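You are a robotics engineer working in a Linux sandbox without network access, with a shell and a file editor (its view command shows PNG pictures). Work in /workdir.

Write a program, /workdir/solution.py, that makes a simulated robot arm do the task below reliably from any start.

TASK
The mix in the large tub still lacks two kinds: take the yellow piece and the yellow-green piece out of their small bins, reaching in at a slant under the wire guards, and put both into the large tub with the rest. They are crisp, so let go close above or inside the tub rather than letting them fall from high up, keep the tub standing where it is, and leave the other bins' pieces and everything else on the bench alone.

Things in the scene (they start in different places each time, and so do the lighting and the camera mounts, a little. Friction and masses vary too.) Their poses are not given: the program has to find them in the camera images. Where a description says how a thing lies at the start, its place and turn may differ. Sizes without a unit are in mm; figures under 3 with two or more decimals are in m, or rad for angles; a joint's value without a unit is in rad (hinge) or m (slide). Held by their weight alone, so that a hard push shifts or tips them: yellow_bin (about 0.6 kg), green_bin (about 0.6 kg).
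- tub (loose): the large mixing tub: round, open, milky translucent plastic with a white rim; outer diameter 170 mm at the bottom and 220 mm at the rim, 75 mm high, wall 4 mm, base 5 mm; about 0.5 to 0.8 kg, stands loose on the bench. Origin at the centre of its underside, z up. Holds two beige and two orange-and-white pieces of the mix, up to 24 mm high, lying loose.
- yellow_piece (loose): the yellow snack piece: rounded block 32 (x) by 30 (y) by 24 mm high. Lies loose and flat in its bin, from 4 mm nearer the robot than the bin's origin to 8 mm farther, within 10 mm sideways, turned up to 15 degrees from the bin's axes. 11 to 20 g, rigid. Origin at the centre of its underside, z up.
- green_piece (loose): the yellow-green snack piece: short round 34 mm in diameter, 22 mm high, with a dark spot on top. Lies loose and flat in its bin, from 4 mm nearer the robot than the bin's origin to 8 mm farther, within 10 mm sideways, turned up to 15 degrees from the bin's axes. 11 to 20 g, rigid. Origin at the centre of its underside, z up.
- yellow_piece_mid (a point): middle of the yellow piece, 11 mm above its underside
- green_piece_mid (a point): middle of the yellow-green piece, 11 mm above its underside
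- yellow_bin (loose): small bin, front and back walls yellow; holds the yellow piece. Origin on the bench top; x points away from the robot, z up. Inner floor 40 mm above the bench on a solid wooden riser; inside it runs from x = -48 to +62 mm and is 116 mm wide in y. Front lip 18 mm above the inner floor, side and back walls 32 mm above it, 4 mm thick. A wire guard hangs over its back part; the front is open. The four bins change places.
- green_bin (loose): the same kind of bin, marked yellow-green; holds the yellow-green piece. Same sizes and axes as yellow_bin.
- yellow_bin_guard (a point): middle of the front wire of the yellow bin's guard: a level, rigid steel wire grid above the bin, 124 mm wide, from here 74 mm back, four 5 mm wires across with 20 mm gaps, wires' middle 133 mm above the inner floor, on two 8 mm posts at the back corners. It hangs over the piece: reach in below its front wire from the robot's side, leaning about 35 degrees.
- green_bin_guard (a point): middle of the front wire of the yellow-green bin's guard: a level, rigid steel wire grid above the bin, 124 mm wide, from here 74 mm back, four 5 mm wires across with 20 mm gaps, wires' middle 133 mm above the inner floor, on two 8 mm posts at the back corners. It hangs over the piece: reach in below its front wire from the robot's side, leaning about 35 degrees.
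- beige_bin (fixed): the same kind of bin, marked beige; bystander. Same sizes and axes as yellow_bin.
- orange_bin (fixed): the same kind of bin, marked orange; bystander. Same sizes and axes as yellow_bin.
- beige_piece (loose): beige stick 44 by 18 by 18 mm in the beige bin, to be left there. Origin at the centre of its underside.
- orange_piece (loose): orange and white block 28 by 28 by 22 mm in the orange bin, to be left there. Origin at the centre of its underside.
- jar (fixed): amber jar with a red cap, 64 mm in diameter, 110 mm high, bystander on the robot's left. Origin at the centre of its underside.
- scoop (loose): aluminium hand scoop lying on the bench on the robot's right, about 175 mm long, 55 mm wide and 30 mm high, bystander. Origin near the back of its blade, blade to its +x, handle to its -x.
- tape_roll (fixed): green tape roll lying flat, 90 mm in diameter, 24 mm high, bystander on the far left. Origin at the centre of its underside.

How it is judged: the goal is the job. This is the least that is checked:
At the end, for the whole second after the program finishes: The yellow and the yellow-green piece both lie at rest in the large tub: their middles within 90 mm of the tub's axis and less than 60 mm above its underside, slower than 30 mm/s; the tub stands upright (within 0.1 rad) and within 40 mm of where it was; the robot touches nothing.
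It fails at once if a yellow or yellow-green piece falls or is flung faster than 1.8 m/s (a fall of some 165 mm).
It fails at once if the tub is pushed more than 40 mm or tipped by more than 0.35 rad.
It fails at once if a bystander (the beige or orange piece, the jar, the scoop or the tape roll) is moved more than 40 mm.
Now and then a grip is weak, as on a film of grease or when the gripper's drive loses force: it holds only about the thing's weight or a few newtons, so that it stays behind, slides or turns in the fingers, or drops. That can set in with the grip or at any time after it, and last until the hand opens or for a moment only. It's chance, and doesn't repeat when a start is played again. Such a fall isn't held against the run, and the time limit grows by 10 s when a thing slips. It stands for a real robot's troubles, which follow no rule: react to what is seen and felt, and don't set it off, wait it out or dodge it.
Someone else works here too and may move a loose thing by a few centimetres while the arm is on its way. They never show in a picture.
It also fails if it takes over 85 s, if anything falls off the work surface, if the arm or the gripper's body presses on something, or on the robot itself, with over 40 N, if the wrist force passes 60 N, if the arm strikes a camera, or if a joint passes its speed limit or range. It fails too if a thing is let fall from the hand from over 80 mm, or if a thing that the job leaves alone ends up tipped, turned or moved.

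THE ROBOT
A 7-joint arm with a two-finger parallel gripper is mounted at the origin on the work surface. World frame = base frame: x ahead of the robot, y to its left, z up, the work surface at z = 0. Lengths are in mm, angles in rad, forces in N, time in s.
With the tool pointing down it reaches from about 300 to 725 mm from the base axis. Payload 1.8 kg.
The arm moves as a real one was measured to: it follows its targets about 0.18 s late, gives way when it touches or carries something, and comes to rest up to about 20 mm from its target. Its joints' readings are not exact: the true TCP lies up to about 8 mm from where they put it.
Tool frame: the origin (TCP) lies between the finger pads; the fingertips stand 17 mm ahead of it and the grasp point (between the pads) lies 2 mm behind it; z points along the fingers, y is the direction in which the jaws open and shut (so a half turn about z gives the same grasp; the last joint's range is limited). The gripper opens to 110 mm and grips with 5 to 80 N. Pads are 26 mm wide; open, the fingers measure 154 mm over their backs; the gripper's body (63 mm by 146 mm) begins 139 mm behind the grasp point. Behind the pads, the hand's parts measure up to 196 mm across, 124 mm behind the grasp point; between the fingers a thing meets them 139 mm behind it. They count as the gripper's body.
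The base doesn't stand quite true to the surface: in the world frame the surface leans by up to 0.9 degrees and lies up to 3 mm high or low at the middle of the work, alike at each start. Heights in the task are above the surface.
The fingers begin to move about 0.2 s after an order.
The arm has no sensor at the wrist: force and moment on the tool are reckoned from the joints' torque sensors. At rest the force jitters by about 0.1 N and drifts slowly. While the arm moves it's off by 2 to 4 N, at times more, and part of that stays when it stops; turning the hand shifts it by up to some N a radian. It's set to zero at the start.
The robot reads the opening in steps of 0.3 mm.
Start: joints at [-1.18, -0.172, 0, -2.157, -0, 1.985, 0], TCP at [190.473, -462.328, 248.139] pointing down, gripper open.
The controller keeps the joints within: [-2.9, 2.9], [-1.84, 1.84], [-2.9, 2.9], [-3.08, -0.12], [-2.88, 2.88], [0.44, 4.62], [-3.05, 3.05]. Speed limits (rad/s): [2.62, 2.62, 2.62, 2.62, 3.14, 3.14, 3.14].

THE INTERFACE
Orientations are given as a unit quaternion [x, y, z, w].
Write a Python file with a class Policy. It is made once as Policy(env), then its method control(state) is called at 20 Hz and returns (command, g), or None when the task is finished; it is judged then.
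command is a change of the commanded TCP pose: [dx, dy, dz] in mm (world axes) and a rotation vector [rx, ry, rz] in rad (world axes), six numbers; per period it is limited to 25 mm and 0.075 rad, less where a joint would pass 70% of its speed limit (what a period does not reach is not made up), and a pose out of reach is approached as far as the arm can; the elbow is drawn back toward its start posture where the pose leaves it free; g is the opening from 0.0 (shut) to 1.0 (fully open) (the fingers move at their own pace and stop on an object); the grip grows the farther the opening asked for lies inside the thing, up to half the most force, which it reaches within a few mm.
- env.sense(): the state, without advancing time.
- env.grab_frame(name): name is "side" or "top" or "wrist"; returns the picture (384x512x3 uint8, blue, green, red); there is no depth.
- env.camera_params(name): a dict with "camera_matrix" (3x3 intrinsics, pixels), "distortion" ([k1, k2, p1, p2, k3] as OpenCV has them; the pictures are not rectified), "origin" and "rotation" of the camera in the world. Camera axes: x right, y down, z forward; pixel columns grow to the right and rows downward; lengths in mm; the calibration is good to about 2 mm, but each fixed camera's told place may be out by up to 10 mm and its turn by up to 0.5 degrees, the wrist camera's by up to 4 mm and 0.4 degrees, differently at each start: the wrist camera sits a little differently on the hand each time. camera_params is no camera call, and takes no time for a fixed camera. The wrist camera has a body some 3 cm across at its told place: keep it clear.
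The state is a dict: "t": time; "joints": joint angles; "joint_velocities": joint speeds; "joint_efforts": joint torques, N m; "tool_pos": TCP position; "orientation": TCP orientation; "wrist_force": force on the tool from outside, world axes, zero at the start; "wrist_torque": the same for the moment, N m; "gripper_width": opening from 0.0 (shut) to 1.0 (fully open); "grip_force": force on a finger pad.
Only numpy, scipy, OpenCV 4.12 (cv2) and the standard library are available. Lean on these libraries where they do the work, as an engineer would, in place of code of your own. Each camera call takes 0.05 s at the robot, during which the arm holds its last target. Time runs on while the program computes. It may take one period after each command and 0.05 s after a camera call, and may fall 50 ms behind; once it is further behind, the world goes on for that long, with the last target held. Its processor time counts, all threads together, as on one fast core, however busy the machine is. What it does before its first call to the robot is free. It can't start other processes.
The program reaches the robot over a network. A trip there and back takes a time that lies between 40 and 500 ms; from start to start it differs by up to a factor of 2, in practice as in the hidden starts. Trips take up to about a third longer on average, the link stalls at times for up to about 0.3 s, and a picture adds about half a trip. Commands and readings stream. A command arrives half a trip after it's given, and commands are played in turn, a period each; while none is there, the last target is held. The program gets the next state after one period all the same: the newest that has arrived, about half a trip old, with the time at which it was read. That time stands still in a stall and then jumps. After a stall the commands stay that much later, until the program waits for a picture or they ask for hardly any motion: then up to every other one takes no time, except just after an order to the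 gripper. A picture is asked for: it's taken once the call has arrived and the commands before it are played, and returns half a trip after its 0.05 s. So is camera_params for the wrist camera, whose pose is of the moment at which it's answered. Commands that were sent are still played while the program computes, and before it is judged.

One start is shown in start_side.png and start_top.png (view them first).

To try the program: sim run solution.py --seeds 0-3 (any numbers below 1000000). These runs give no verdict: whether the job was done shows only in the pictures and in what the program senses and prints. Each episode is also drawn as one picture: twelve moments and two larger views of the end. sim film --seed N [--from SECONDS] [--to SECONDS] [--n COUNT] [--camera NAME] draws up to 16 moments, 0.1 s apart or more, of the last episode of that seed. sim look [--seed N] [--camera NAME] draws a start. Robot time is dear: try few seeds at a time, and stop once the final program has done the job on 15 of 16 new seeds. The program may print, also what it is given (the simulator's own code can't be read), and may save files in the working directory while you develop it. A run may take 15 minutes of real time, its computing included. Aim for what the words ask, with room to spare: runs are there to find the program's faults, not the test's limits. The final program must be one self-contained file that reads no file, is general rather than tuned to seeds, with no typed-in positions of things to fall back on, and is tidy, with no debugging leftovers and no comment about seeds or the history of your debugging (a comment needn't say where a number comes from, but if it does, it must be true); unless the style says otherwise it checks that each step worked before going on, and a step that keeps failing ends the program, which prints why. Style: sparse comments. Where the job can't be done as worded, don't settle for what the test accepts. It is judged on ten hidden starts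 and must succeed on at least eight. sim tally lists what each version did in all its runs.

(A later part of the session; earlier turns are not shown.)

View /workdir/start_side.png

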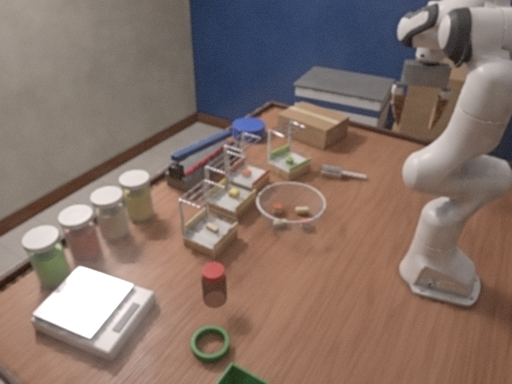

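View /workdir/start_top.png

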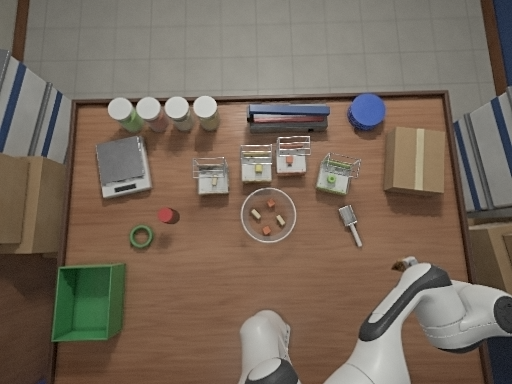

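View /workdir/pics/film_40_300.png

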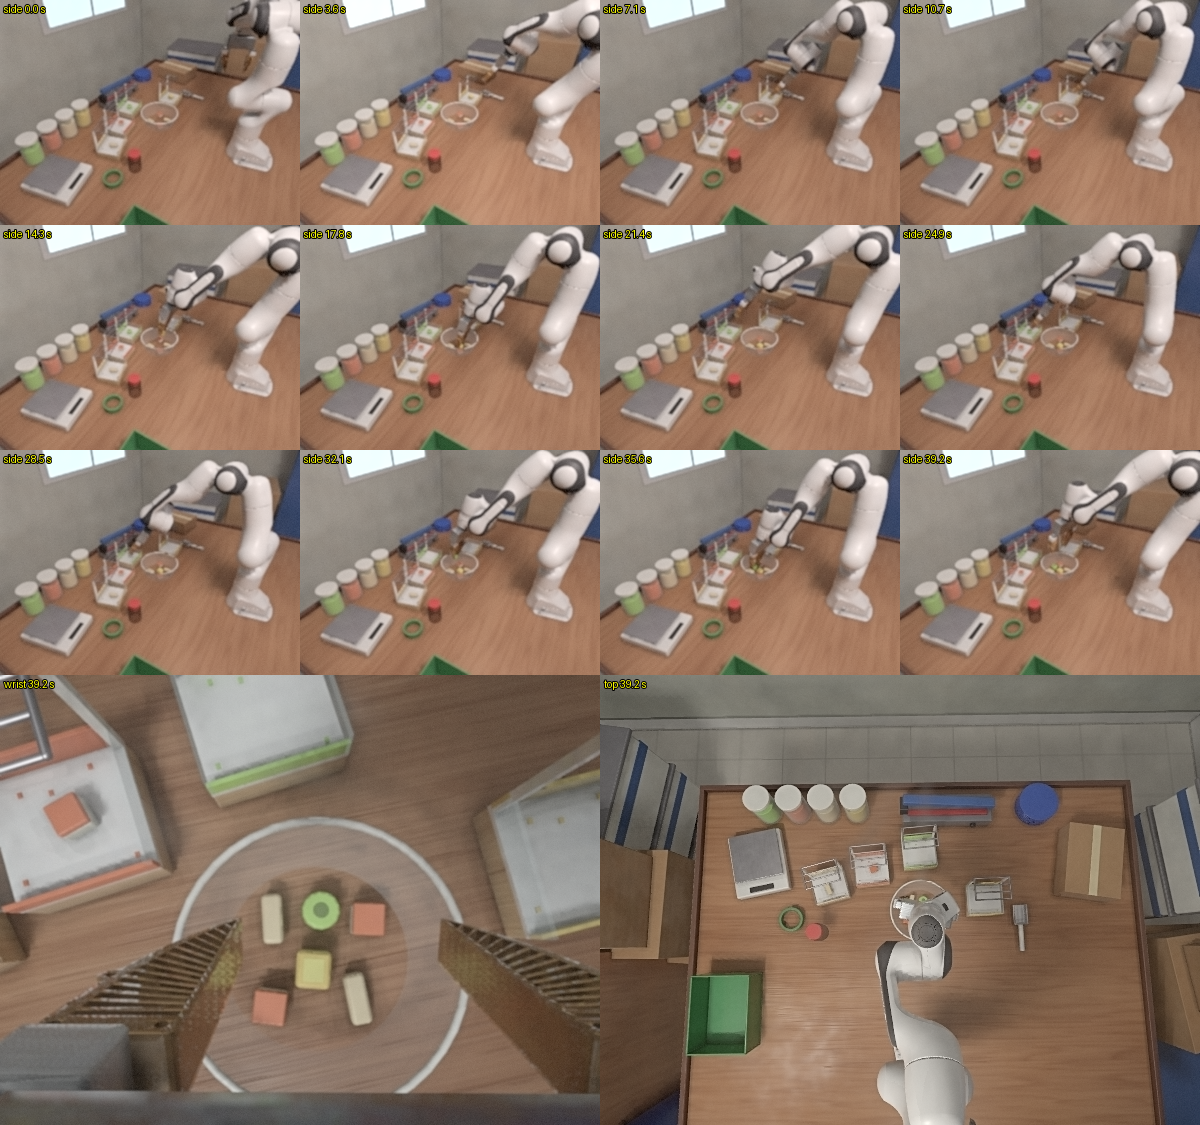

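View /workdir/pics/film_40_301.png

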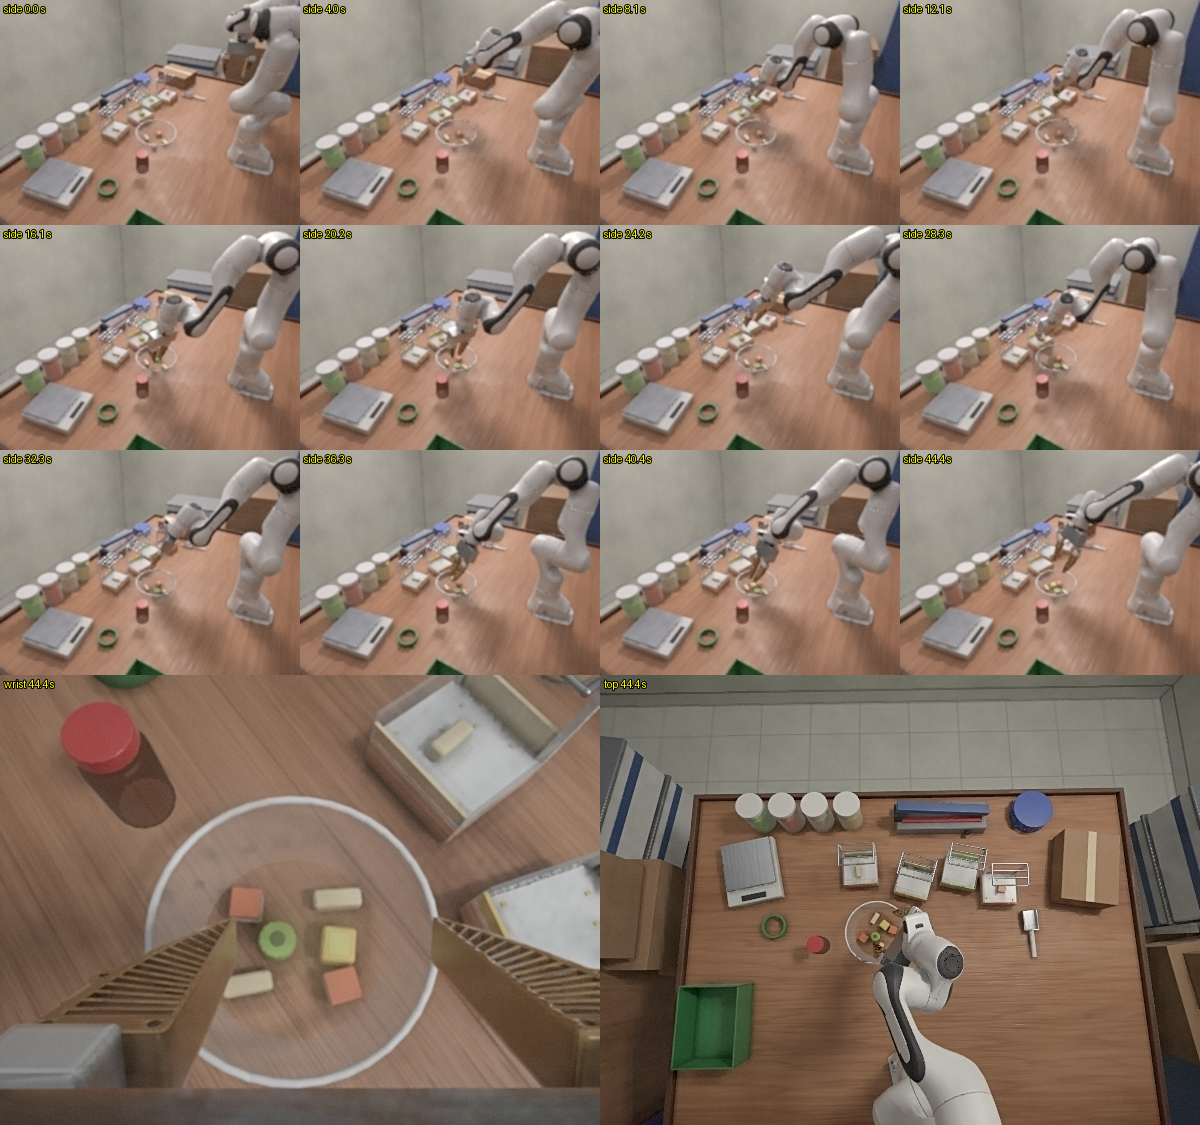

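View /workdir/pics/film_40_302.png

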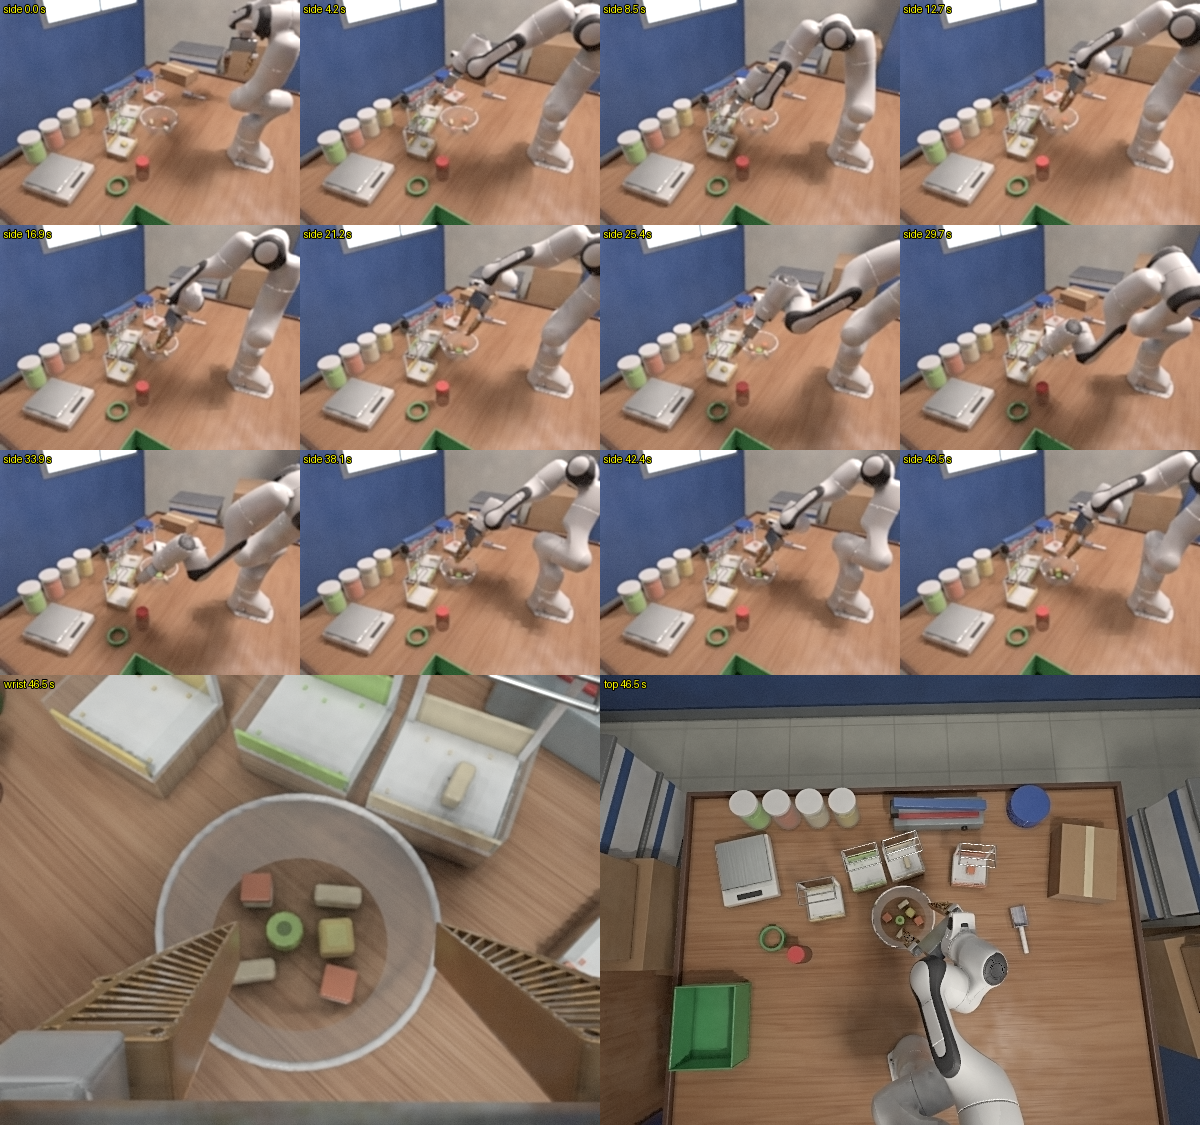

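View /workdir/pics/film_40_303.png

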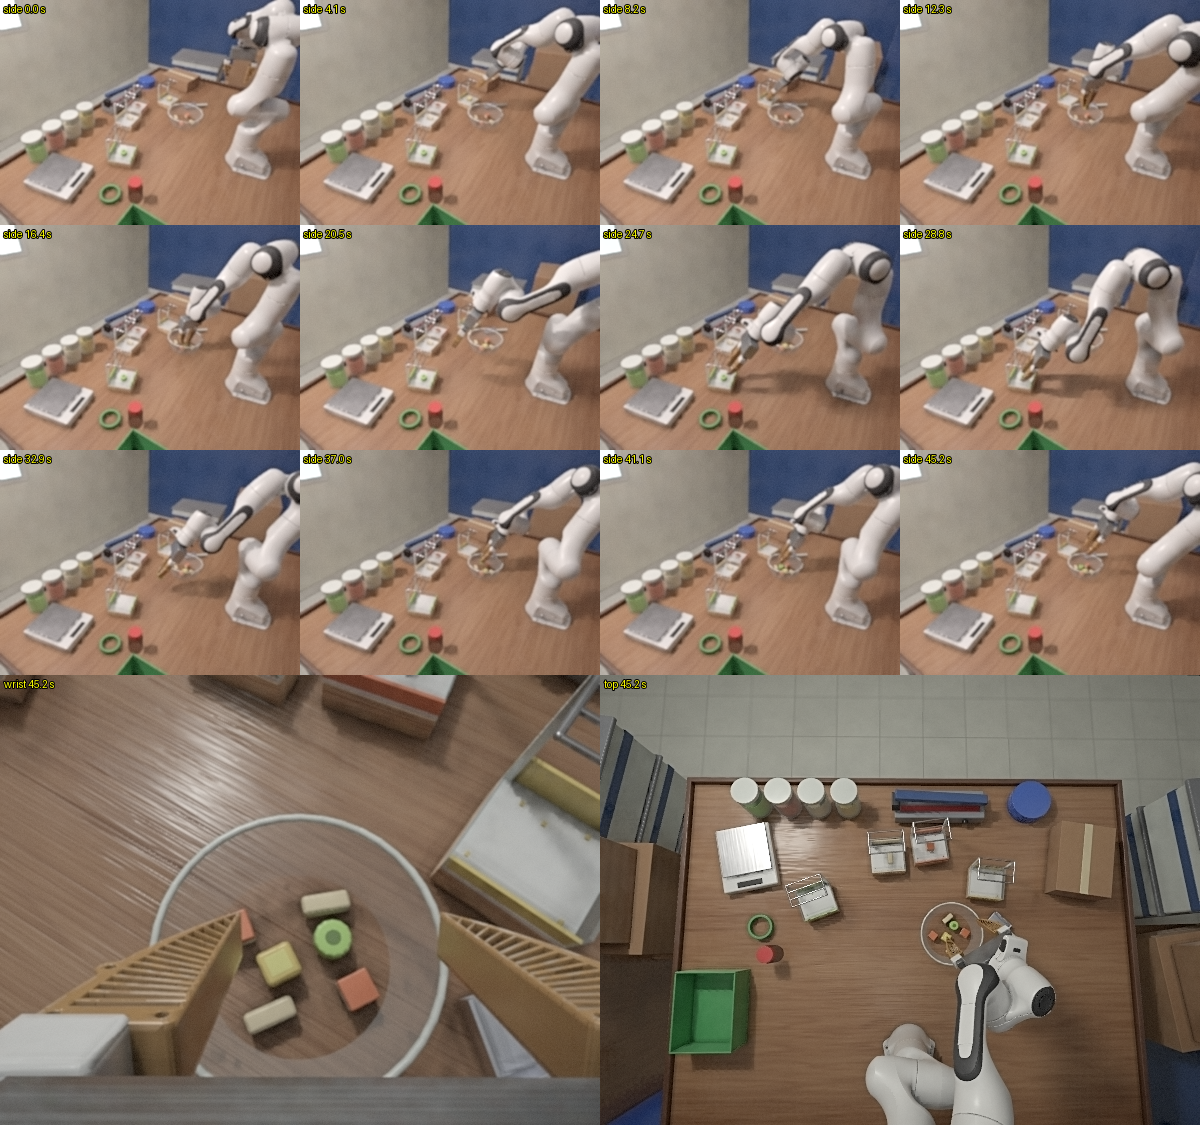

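```bash
cd /workdir && sim run solution.py --seeds 304-307
```

```text
seed 304: ran (45.64 s, 1.28 s of it while the program computed)
  peaks (forces smoothed over 0.04 s; joint_speed as a share of its limit): {'wrist_N': 2.59, 'joint_speed': 0.49}
  printed:
    Both pieces lie in the tub.
seed 305: ran (43.81 s, 0.82 s of it while the program computed)
  peaks (forces smoothed over 0.04 s; joint_speed as a share of its limit): {'wrist_N': 2.81, 'joint_speed': 0.43}
  printed:
    Both pieces lie in the tub.
seed 306: ran (43.49 s, 0.72 s of it while the program computed)
  peaks (forces smoothed over 0.04 s; joint_speed as a share of its limit): {'wrist_N': 2.5, 'joint_speed': 0.44}
  printed:
    Both pieces lie in the tub.
seed 307: ran (46.59 s, 2.03 s of it while the program computed)
  peaks (forces smoothed over 0.04 s; joint_speed as a share of its limit): {'wrist_N': 2.85, 'joint_speed': 0.36}
  printed:
    Both pieces lie in the tub.
seed 304 drawn, picture: /workdir/pics/film_44_304.png
seed 305 drawn, picture: /workdir/pics/film_44_305.png
seed 306 drawn, picture: /workdir/pics/film_44_306.png
seed 307 drawn, picture: /workdir/pics/film_44_307.png
4 run
```

```bash
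cd /workdir && python3 -c "
import cv2,numpy as np,glob
cv2.imwrite('m.png',np.vstack([cv2.imread(f)[675:] for f in sorted(glob.glob('pics/film_44_30*.png'))]))"
```

View /workdir/m.png

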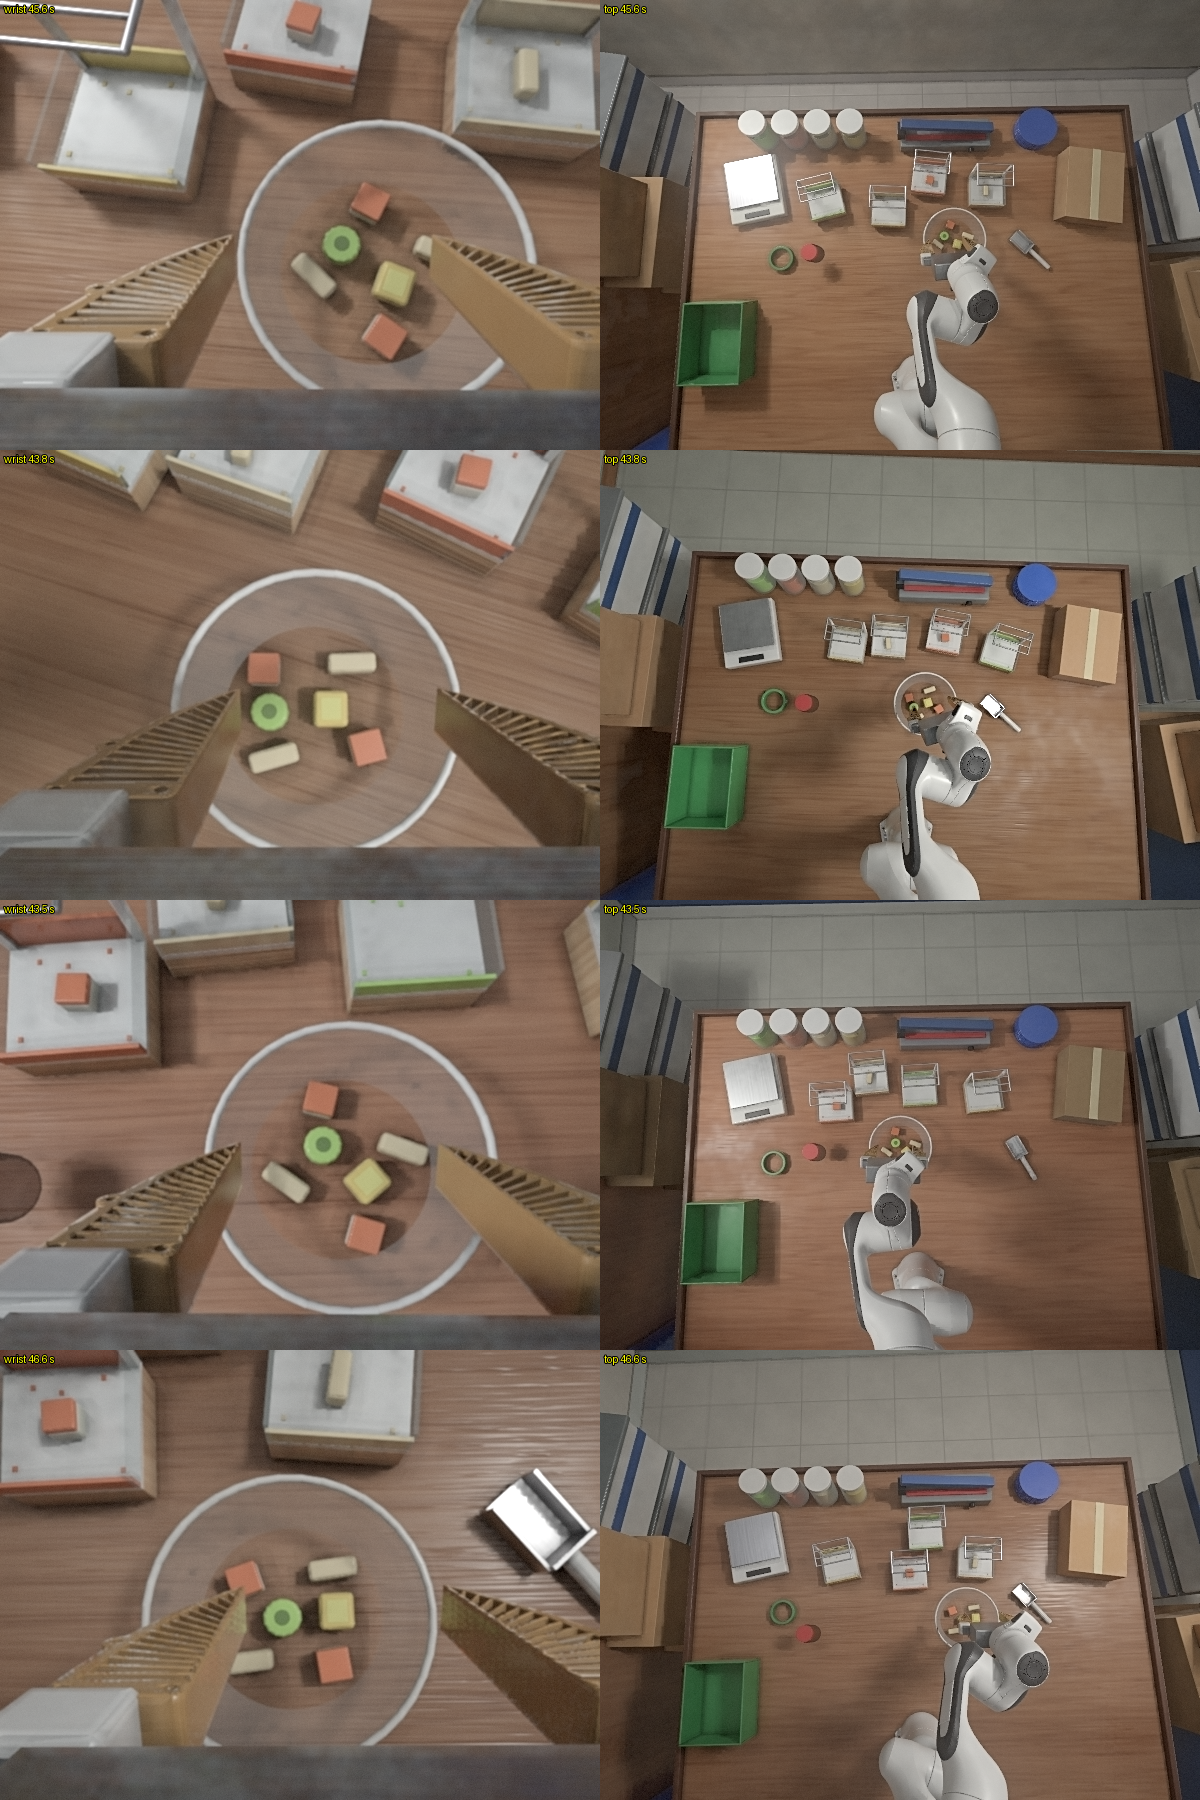

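```bash
cd /workdir && sim run solution.py --seeds 308-311
```

```text
seed 308: ran (41.06 s, 0.9 s of it while the program computed)
  peaks (forces smoothed over 0.04 s; joint_speed as a share of its limit): {'wrist_N': 2.12, 'joint_speed': 0.41}
  printed:
    Both pieces lie in the tub.
seed 309: ran (40.79 s, 0.8 s of it while the program computed)
  peaks (forces smoothed over 0.04 s; joint_speed as a share of its limit): {'wrist_N': 1.95, 'joint_speed': 0.43}
  printed:
    Both pieces lie in the tub.
seed 310: ran (39.66 s, 1.32 s of it while the program computed)
  peaks (forces smoothed over 0.04 s; joint_speed as a share of its limit): {'wrist_N': 2.27, 'joint_speed': 0.4}
  printed:
    Both pieces lie in the tub.
seed 311: ran (43.56 s, 1.21 s of it while the program computed)
  peaks (forces smoothed over 0.04 s; joint_speed as a share of its limit): {'wrist_N': 2.96, 'joint_speed': 0.43}
  printed:
    Both pieces lie in the tub.
seed 308 drawn, picture: /workdir/pics/film_48_308.png
seed 309 drawn, picture: /workdir/pics/film_48_309.png
seed 310 drawn, picture: /workdir/pics/film_48_310.png
seed 311 drawn, picture: /workdir/pics/film_48_311.png
4 run
```

```bash
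cd /workdir && python3 -c "
import cv2,numpy as np,glob
cv2.imwrite('m.png',np.vstack([cv2.imread(f)[675:] for f in sorted(glob.glob('pics/film_48_3*.png'))]))"
```

View /workdir/m.png

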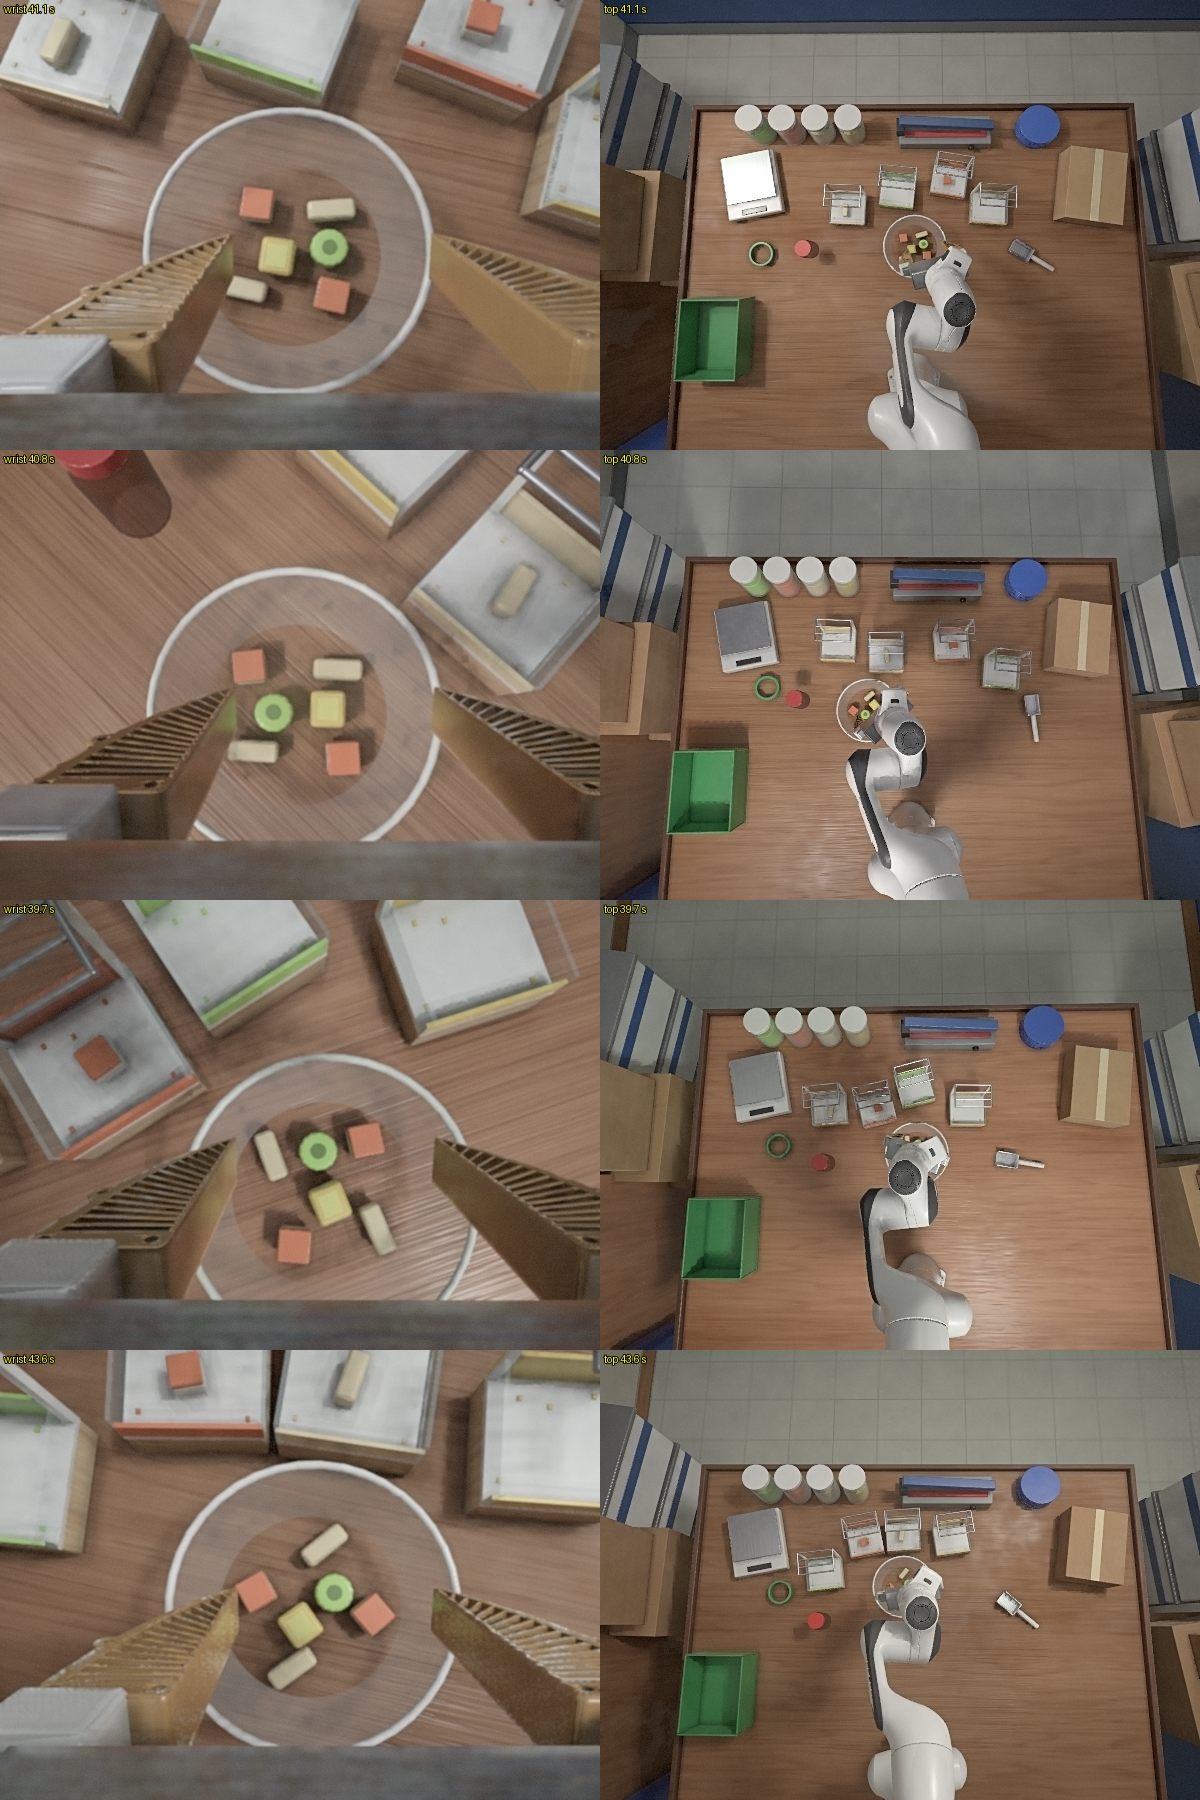

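```bash
cd /workdir && sim run solution.py --seeds 312-315; python3 -c "
import cv2,numpy as np,glob
cv2.imwrite('m.png',np.vstack([cv2.imread(glob.glob(f'pics/film_*_{s}.png')[0])[675:] for s in range(312,316)]))"
```

View /workdir/m.png

```text
seed 312: ran (44.41 s, 0.9 s of it while the program computed)
  peaks (forces smoothed over 0.04 s; joint_speed as a share of its limit): {'wrist_N': 2.4, 'joint_speed': 0.42}
  printed:
    Both pieces lie in the tub.
seed 313: ran (42.25 s, 0.57 s of it while the program computed)
  peaks (forces smoothed over 0.04 s; joint_speed as a share of its limit): {'wrist_N': 2.63, 'joint_speed': 0.39}
  printed:
    Both pieces lie in the tub.
seed 314: ran (40.32 s, 0.73 s of it while the program computed)
  peaks (forces smoothed over 0.04 s; joint_speed as a share of its limit): {'wrist_N': 2.27, 'joint_speed': 0.44}
  printed:
    Both pieces lie in the tub.
seed 315: ran (44.21 s, 1.02 s of it while the program computed)
  peaks (forces smoothed over 0.04 s; joint_speed as a share of its limit): {'wrist_N': 3.01, 'joint_speed': 0.45}
  printed:
    Both pieces lie in the tub.
seed 312 drawn, picture: /workdir/pics/film_52_312.png
seed 313 drawn, picture: /workdir/pics/film_52_313.png
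seed 314 drawn, picture: /workdir/pics/film_52_314.png
seed 315 drawn, picture: /workdir/pics/film_52_315.png
4 run
```

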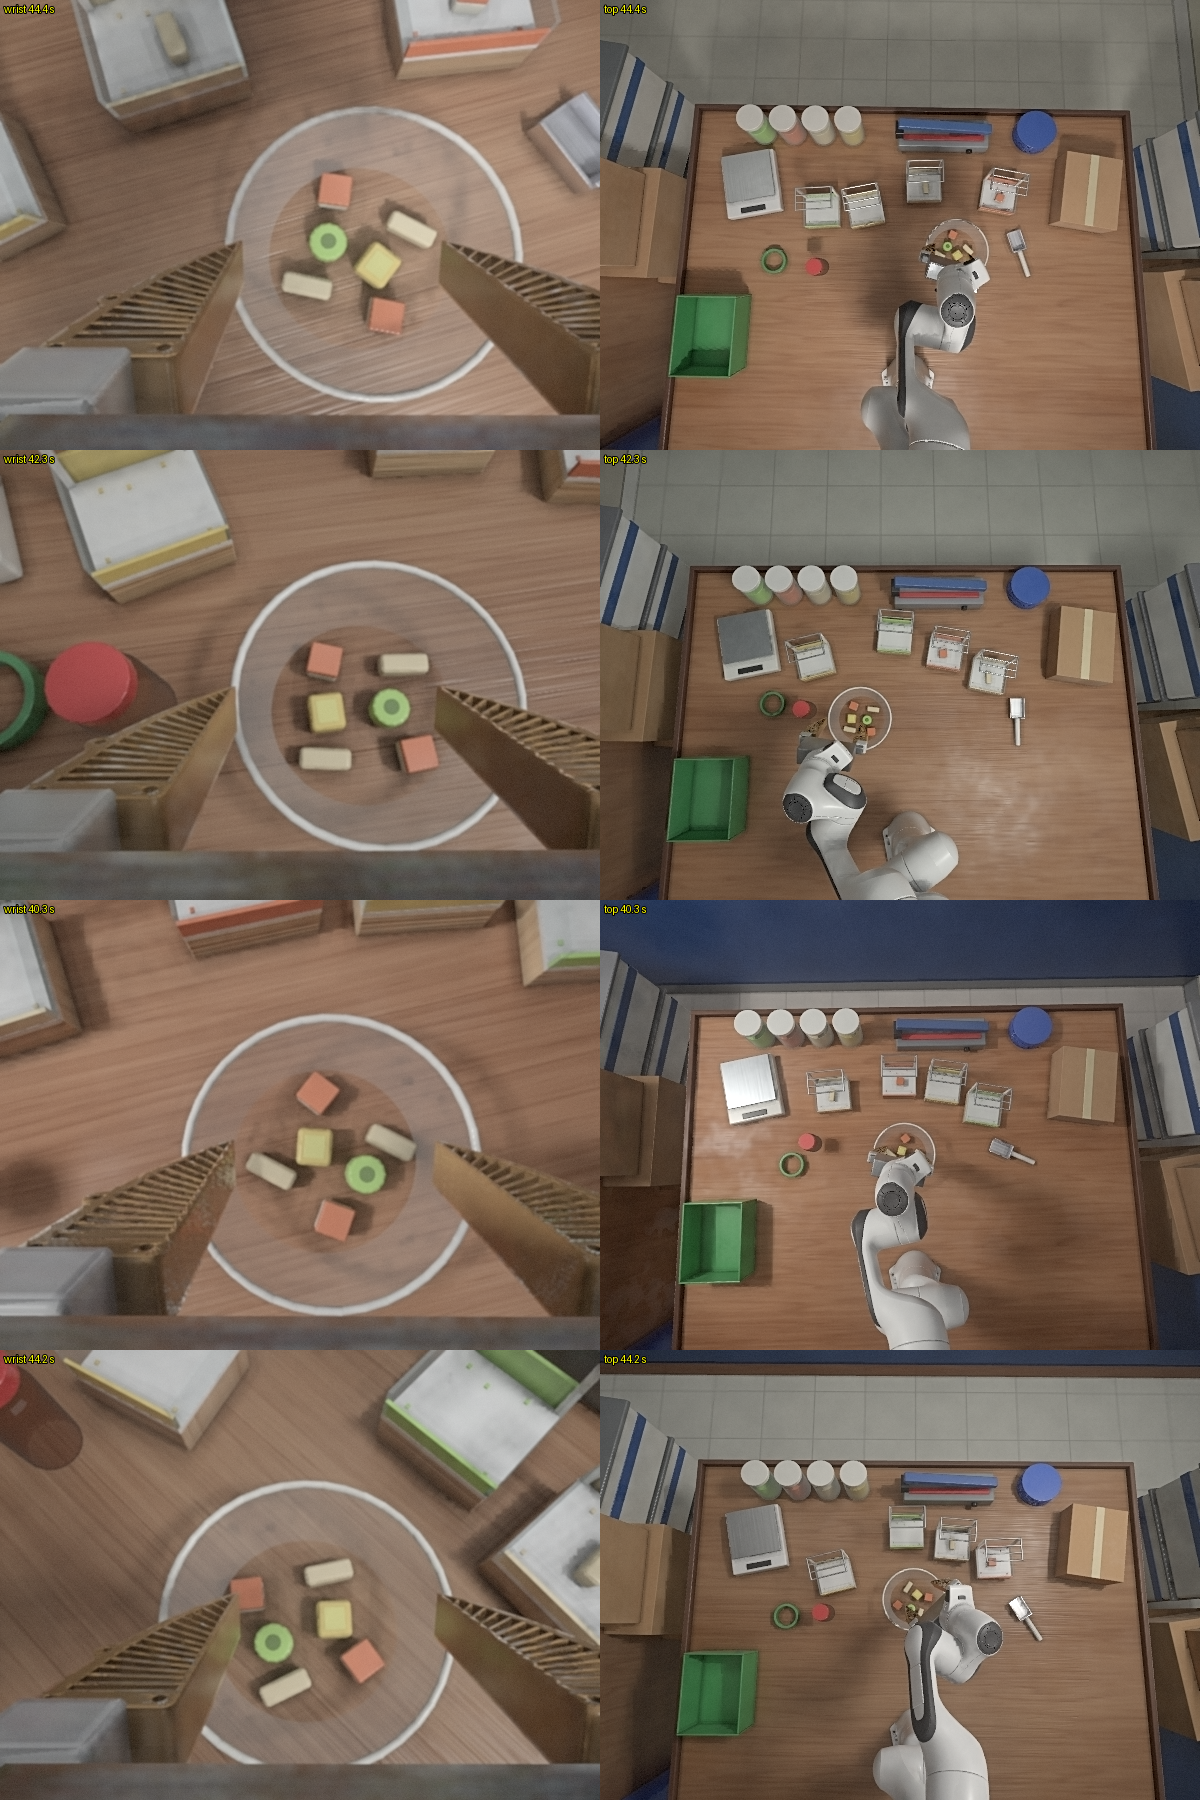

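```bash
cd /workdir && sim tally; grep -n -i -E "seed|debug|open\(|imwrite|pickle" solution.py; wc -l solution.py
```

```bash
cd /workdir && for s in $(seq 300 315); do sim look --seed $s --camera top; done 2>&1 | tail -20
```

```text
version 1, p0.py: 2 runs, on seeds 0-1; peak wrist force 0 N, highest fall 0 mm, largest shift of a thing to be left alone 0 mm
version 2, p1.py: 1 runs, on seeds 0; peak wrist force 1 N, highest fall 0 mm, largest shift of a thing to be left alone 0 mm
version 3, dbg.py: 1 runs, on seeds 0; peak wrist force 2 N, highest fall 8 mm, largest shift of a thing to be left alone 0 mm
version 4, dbg.py: 3 runs, on seeds 12,18,28; peak wrist force 3 N, highest fall 12 mm, largest shift of a thing to be left alone 1 mm
version 5, dbg.py: 4 runs, on seeds 4-7; peak wrist force 3 N, highest fall 0 mm, largest shift of a thing to be left alone 0 mm
version 6, dbg.py: 2 runs, on seeds 4,7; peak wrist force 4 N, highest fall 5 mm, largest shift of a thing to be left alone 1 mm
version 7, dbg.py: 4 runs, on seeds 4,7,11,19; peak wrist force 3 N, highest fall 4 mm, largest shift of a thing to be left alone 0 mm
version 8, dbg.py: 1 runs, on seeds 11; peak wrist force 1 N, highest fall 0 mm, largest shift of a thing to be left alone 0 mm
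version 9, dbg.py: 6 runs, on seeds 9,100-104; peak wrist force 3 N, highest fall 4 mm, largest shift of a thing to be left alone 1 mm
version 10, dbg.py: 6 runs, on seeds 200-205; peak wrist force 9 N, highest fall 85 mm, largest shift of a thing to be left alone 1 mm
version 11, dbg.py: 6 runs, on seeds 200,202,205-208; peak wrist force 3 N, highest fall 77 mm, largest shift of a thing to be left alone 7 mm
version 12, solution.py as it stands: 16 runs, on seeds 300-315; peak wrist force 3 N, highest fall 6 mm, largest shift of a thing to be left alone 0 mm
901 solution.py
```

```text
picture: /workdir/pics/look_46.png
picture: /workdir/pics/look_47.png
picture: /workdir/pics/look_48.png
picture: /workdir/pics/look_49.png
picture: /workdir/pics/look_50.png
picture: /workdir/pics/look_51.png
picture: /workdir/pics/look_52.png
picture: /workdir/pics/look_53.png
picture: /workdir/pics/look_54.png
picture: /workdir/pics/look_55.png
picture: /workdir/pics/look_56.png
picture: /workdir/pics/look_57.png
picture: /workdir/pics/look_58.png
picture: /workdir/pics/look_59.png
picture: /workdir/pics/look_60.png
picture: /workdir/pics/look_61.png
```

```bash
cd /workdir && python3 -c "
import cv2,numpy as np,glob
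t=[]
for i,s in enumerate(range(300,316)):
    e=cv2.imread(glob.glob(f'pics/film_*_{s}.png')[0])[675:,600:]
    a=cv2.resize(cv2.imread(f'pics/look_{46+i}.png'),(600,450),interpolation=cv2.INTER_AREA)
    g=lambda x:cv2.cvtColor(x,cv2.COLOR_BGR2GRAY)
    o=np.dstack([g(e),g(e),g(a)])[130:300,150:460]
    o=cv2.resize(o,None,fx=1.45,fy=1.45); cv2.putText(o,str(s),(4,16),0,0.55,(0,255,255),2); t.append(o)
cv2.imwrite('m.png',np.vstack([np.hstack(t[i:i+4]) for i in range(0,16,4)]))
print(cv2.imread('pics/look_46.png').shape)"
```

View /workdir/m.png

```text
(384, 512, 3)
```

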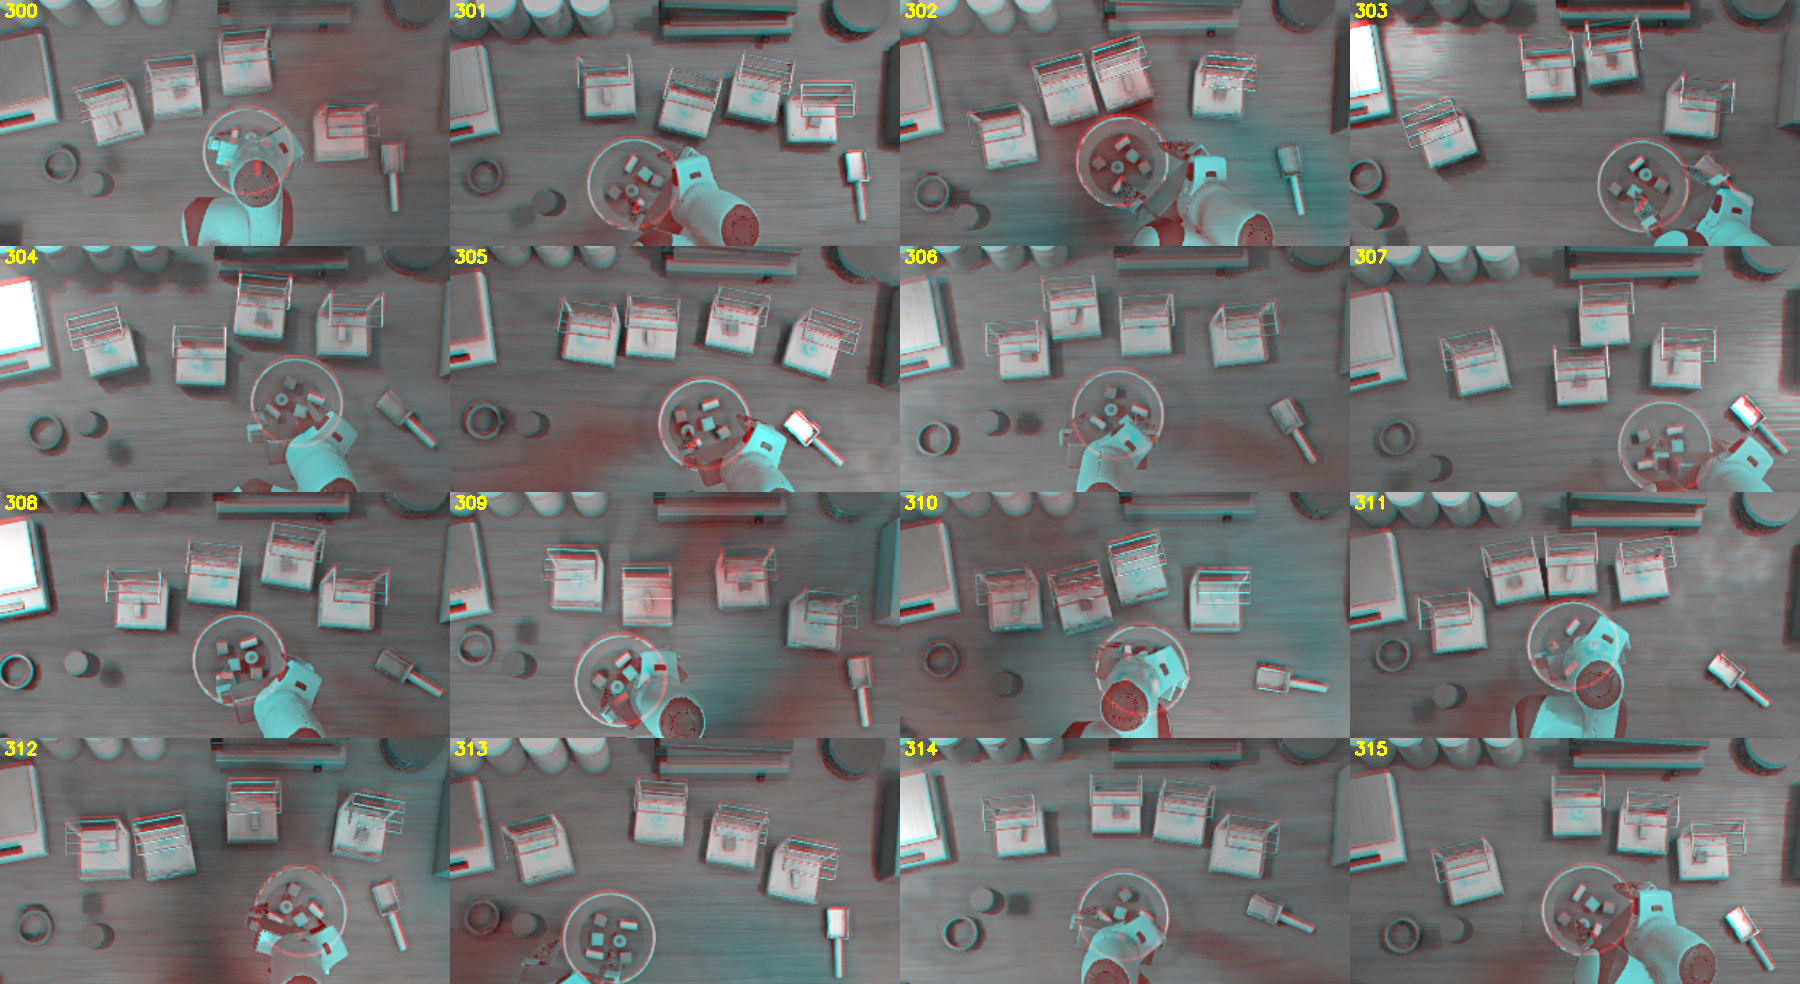

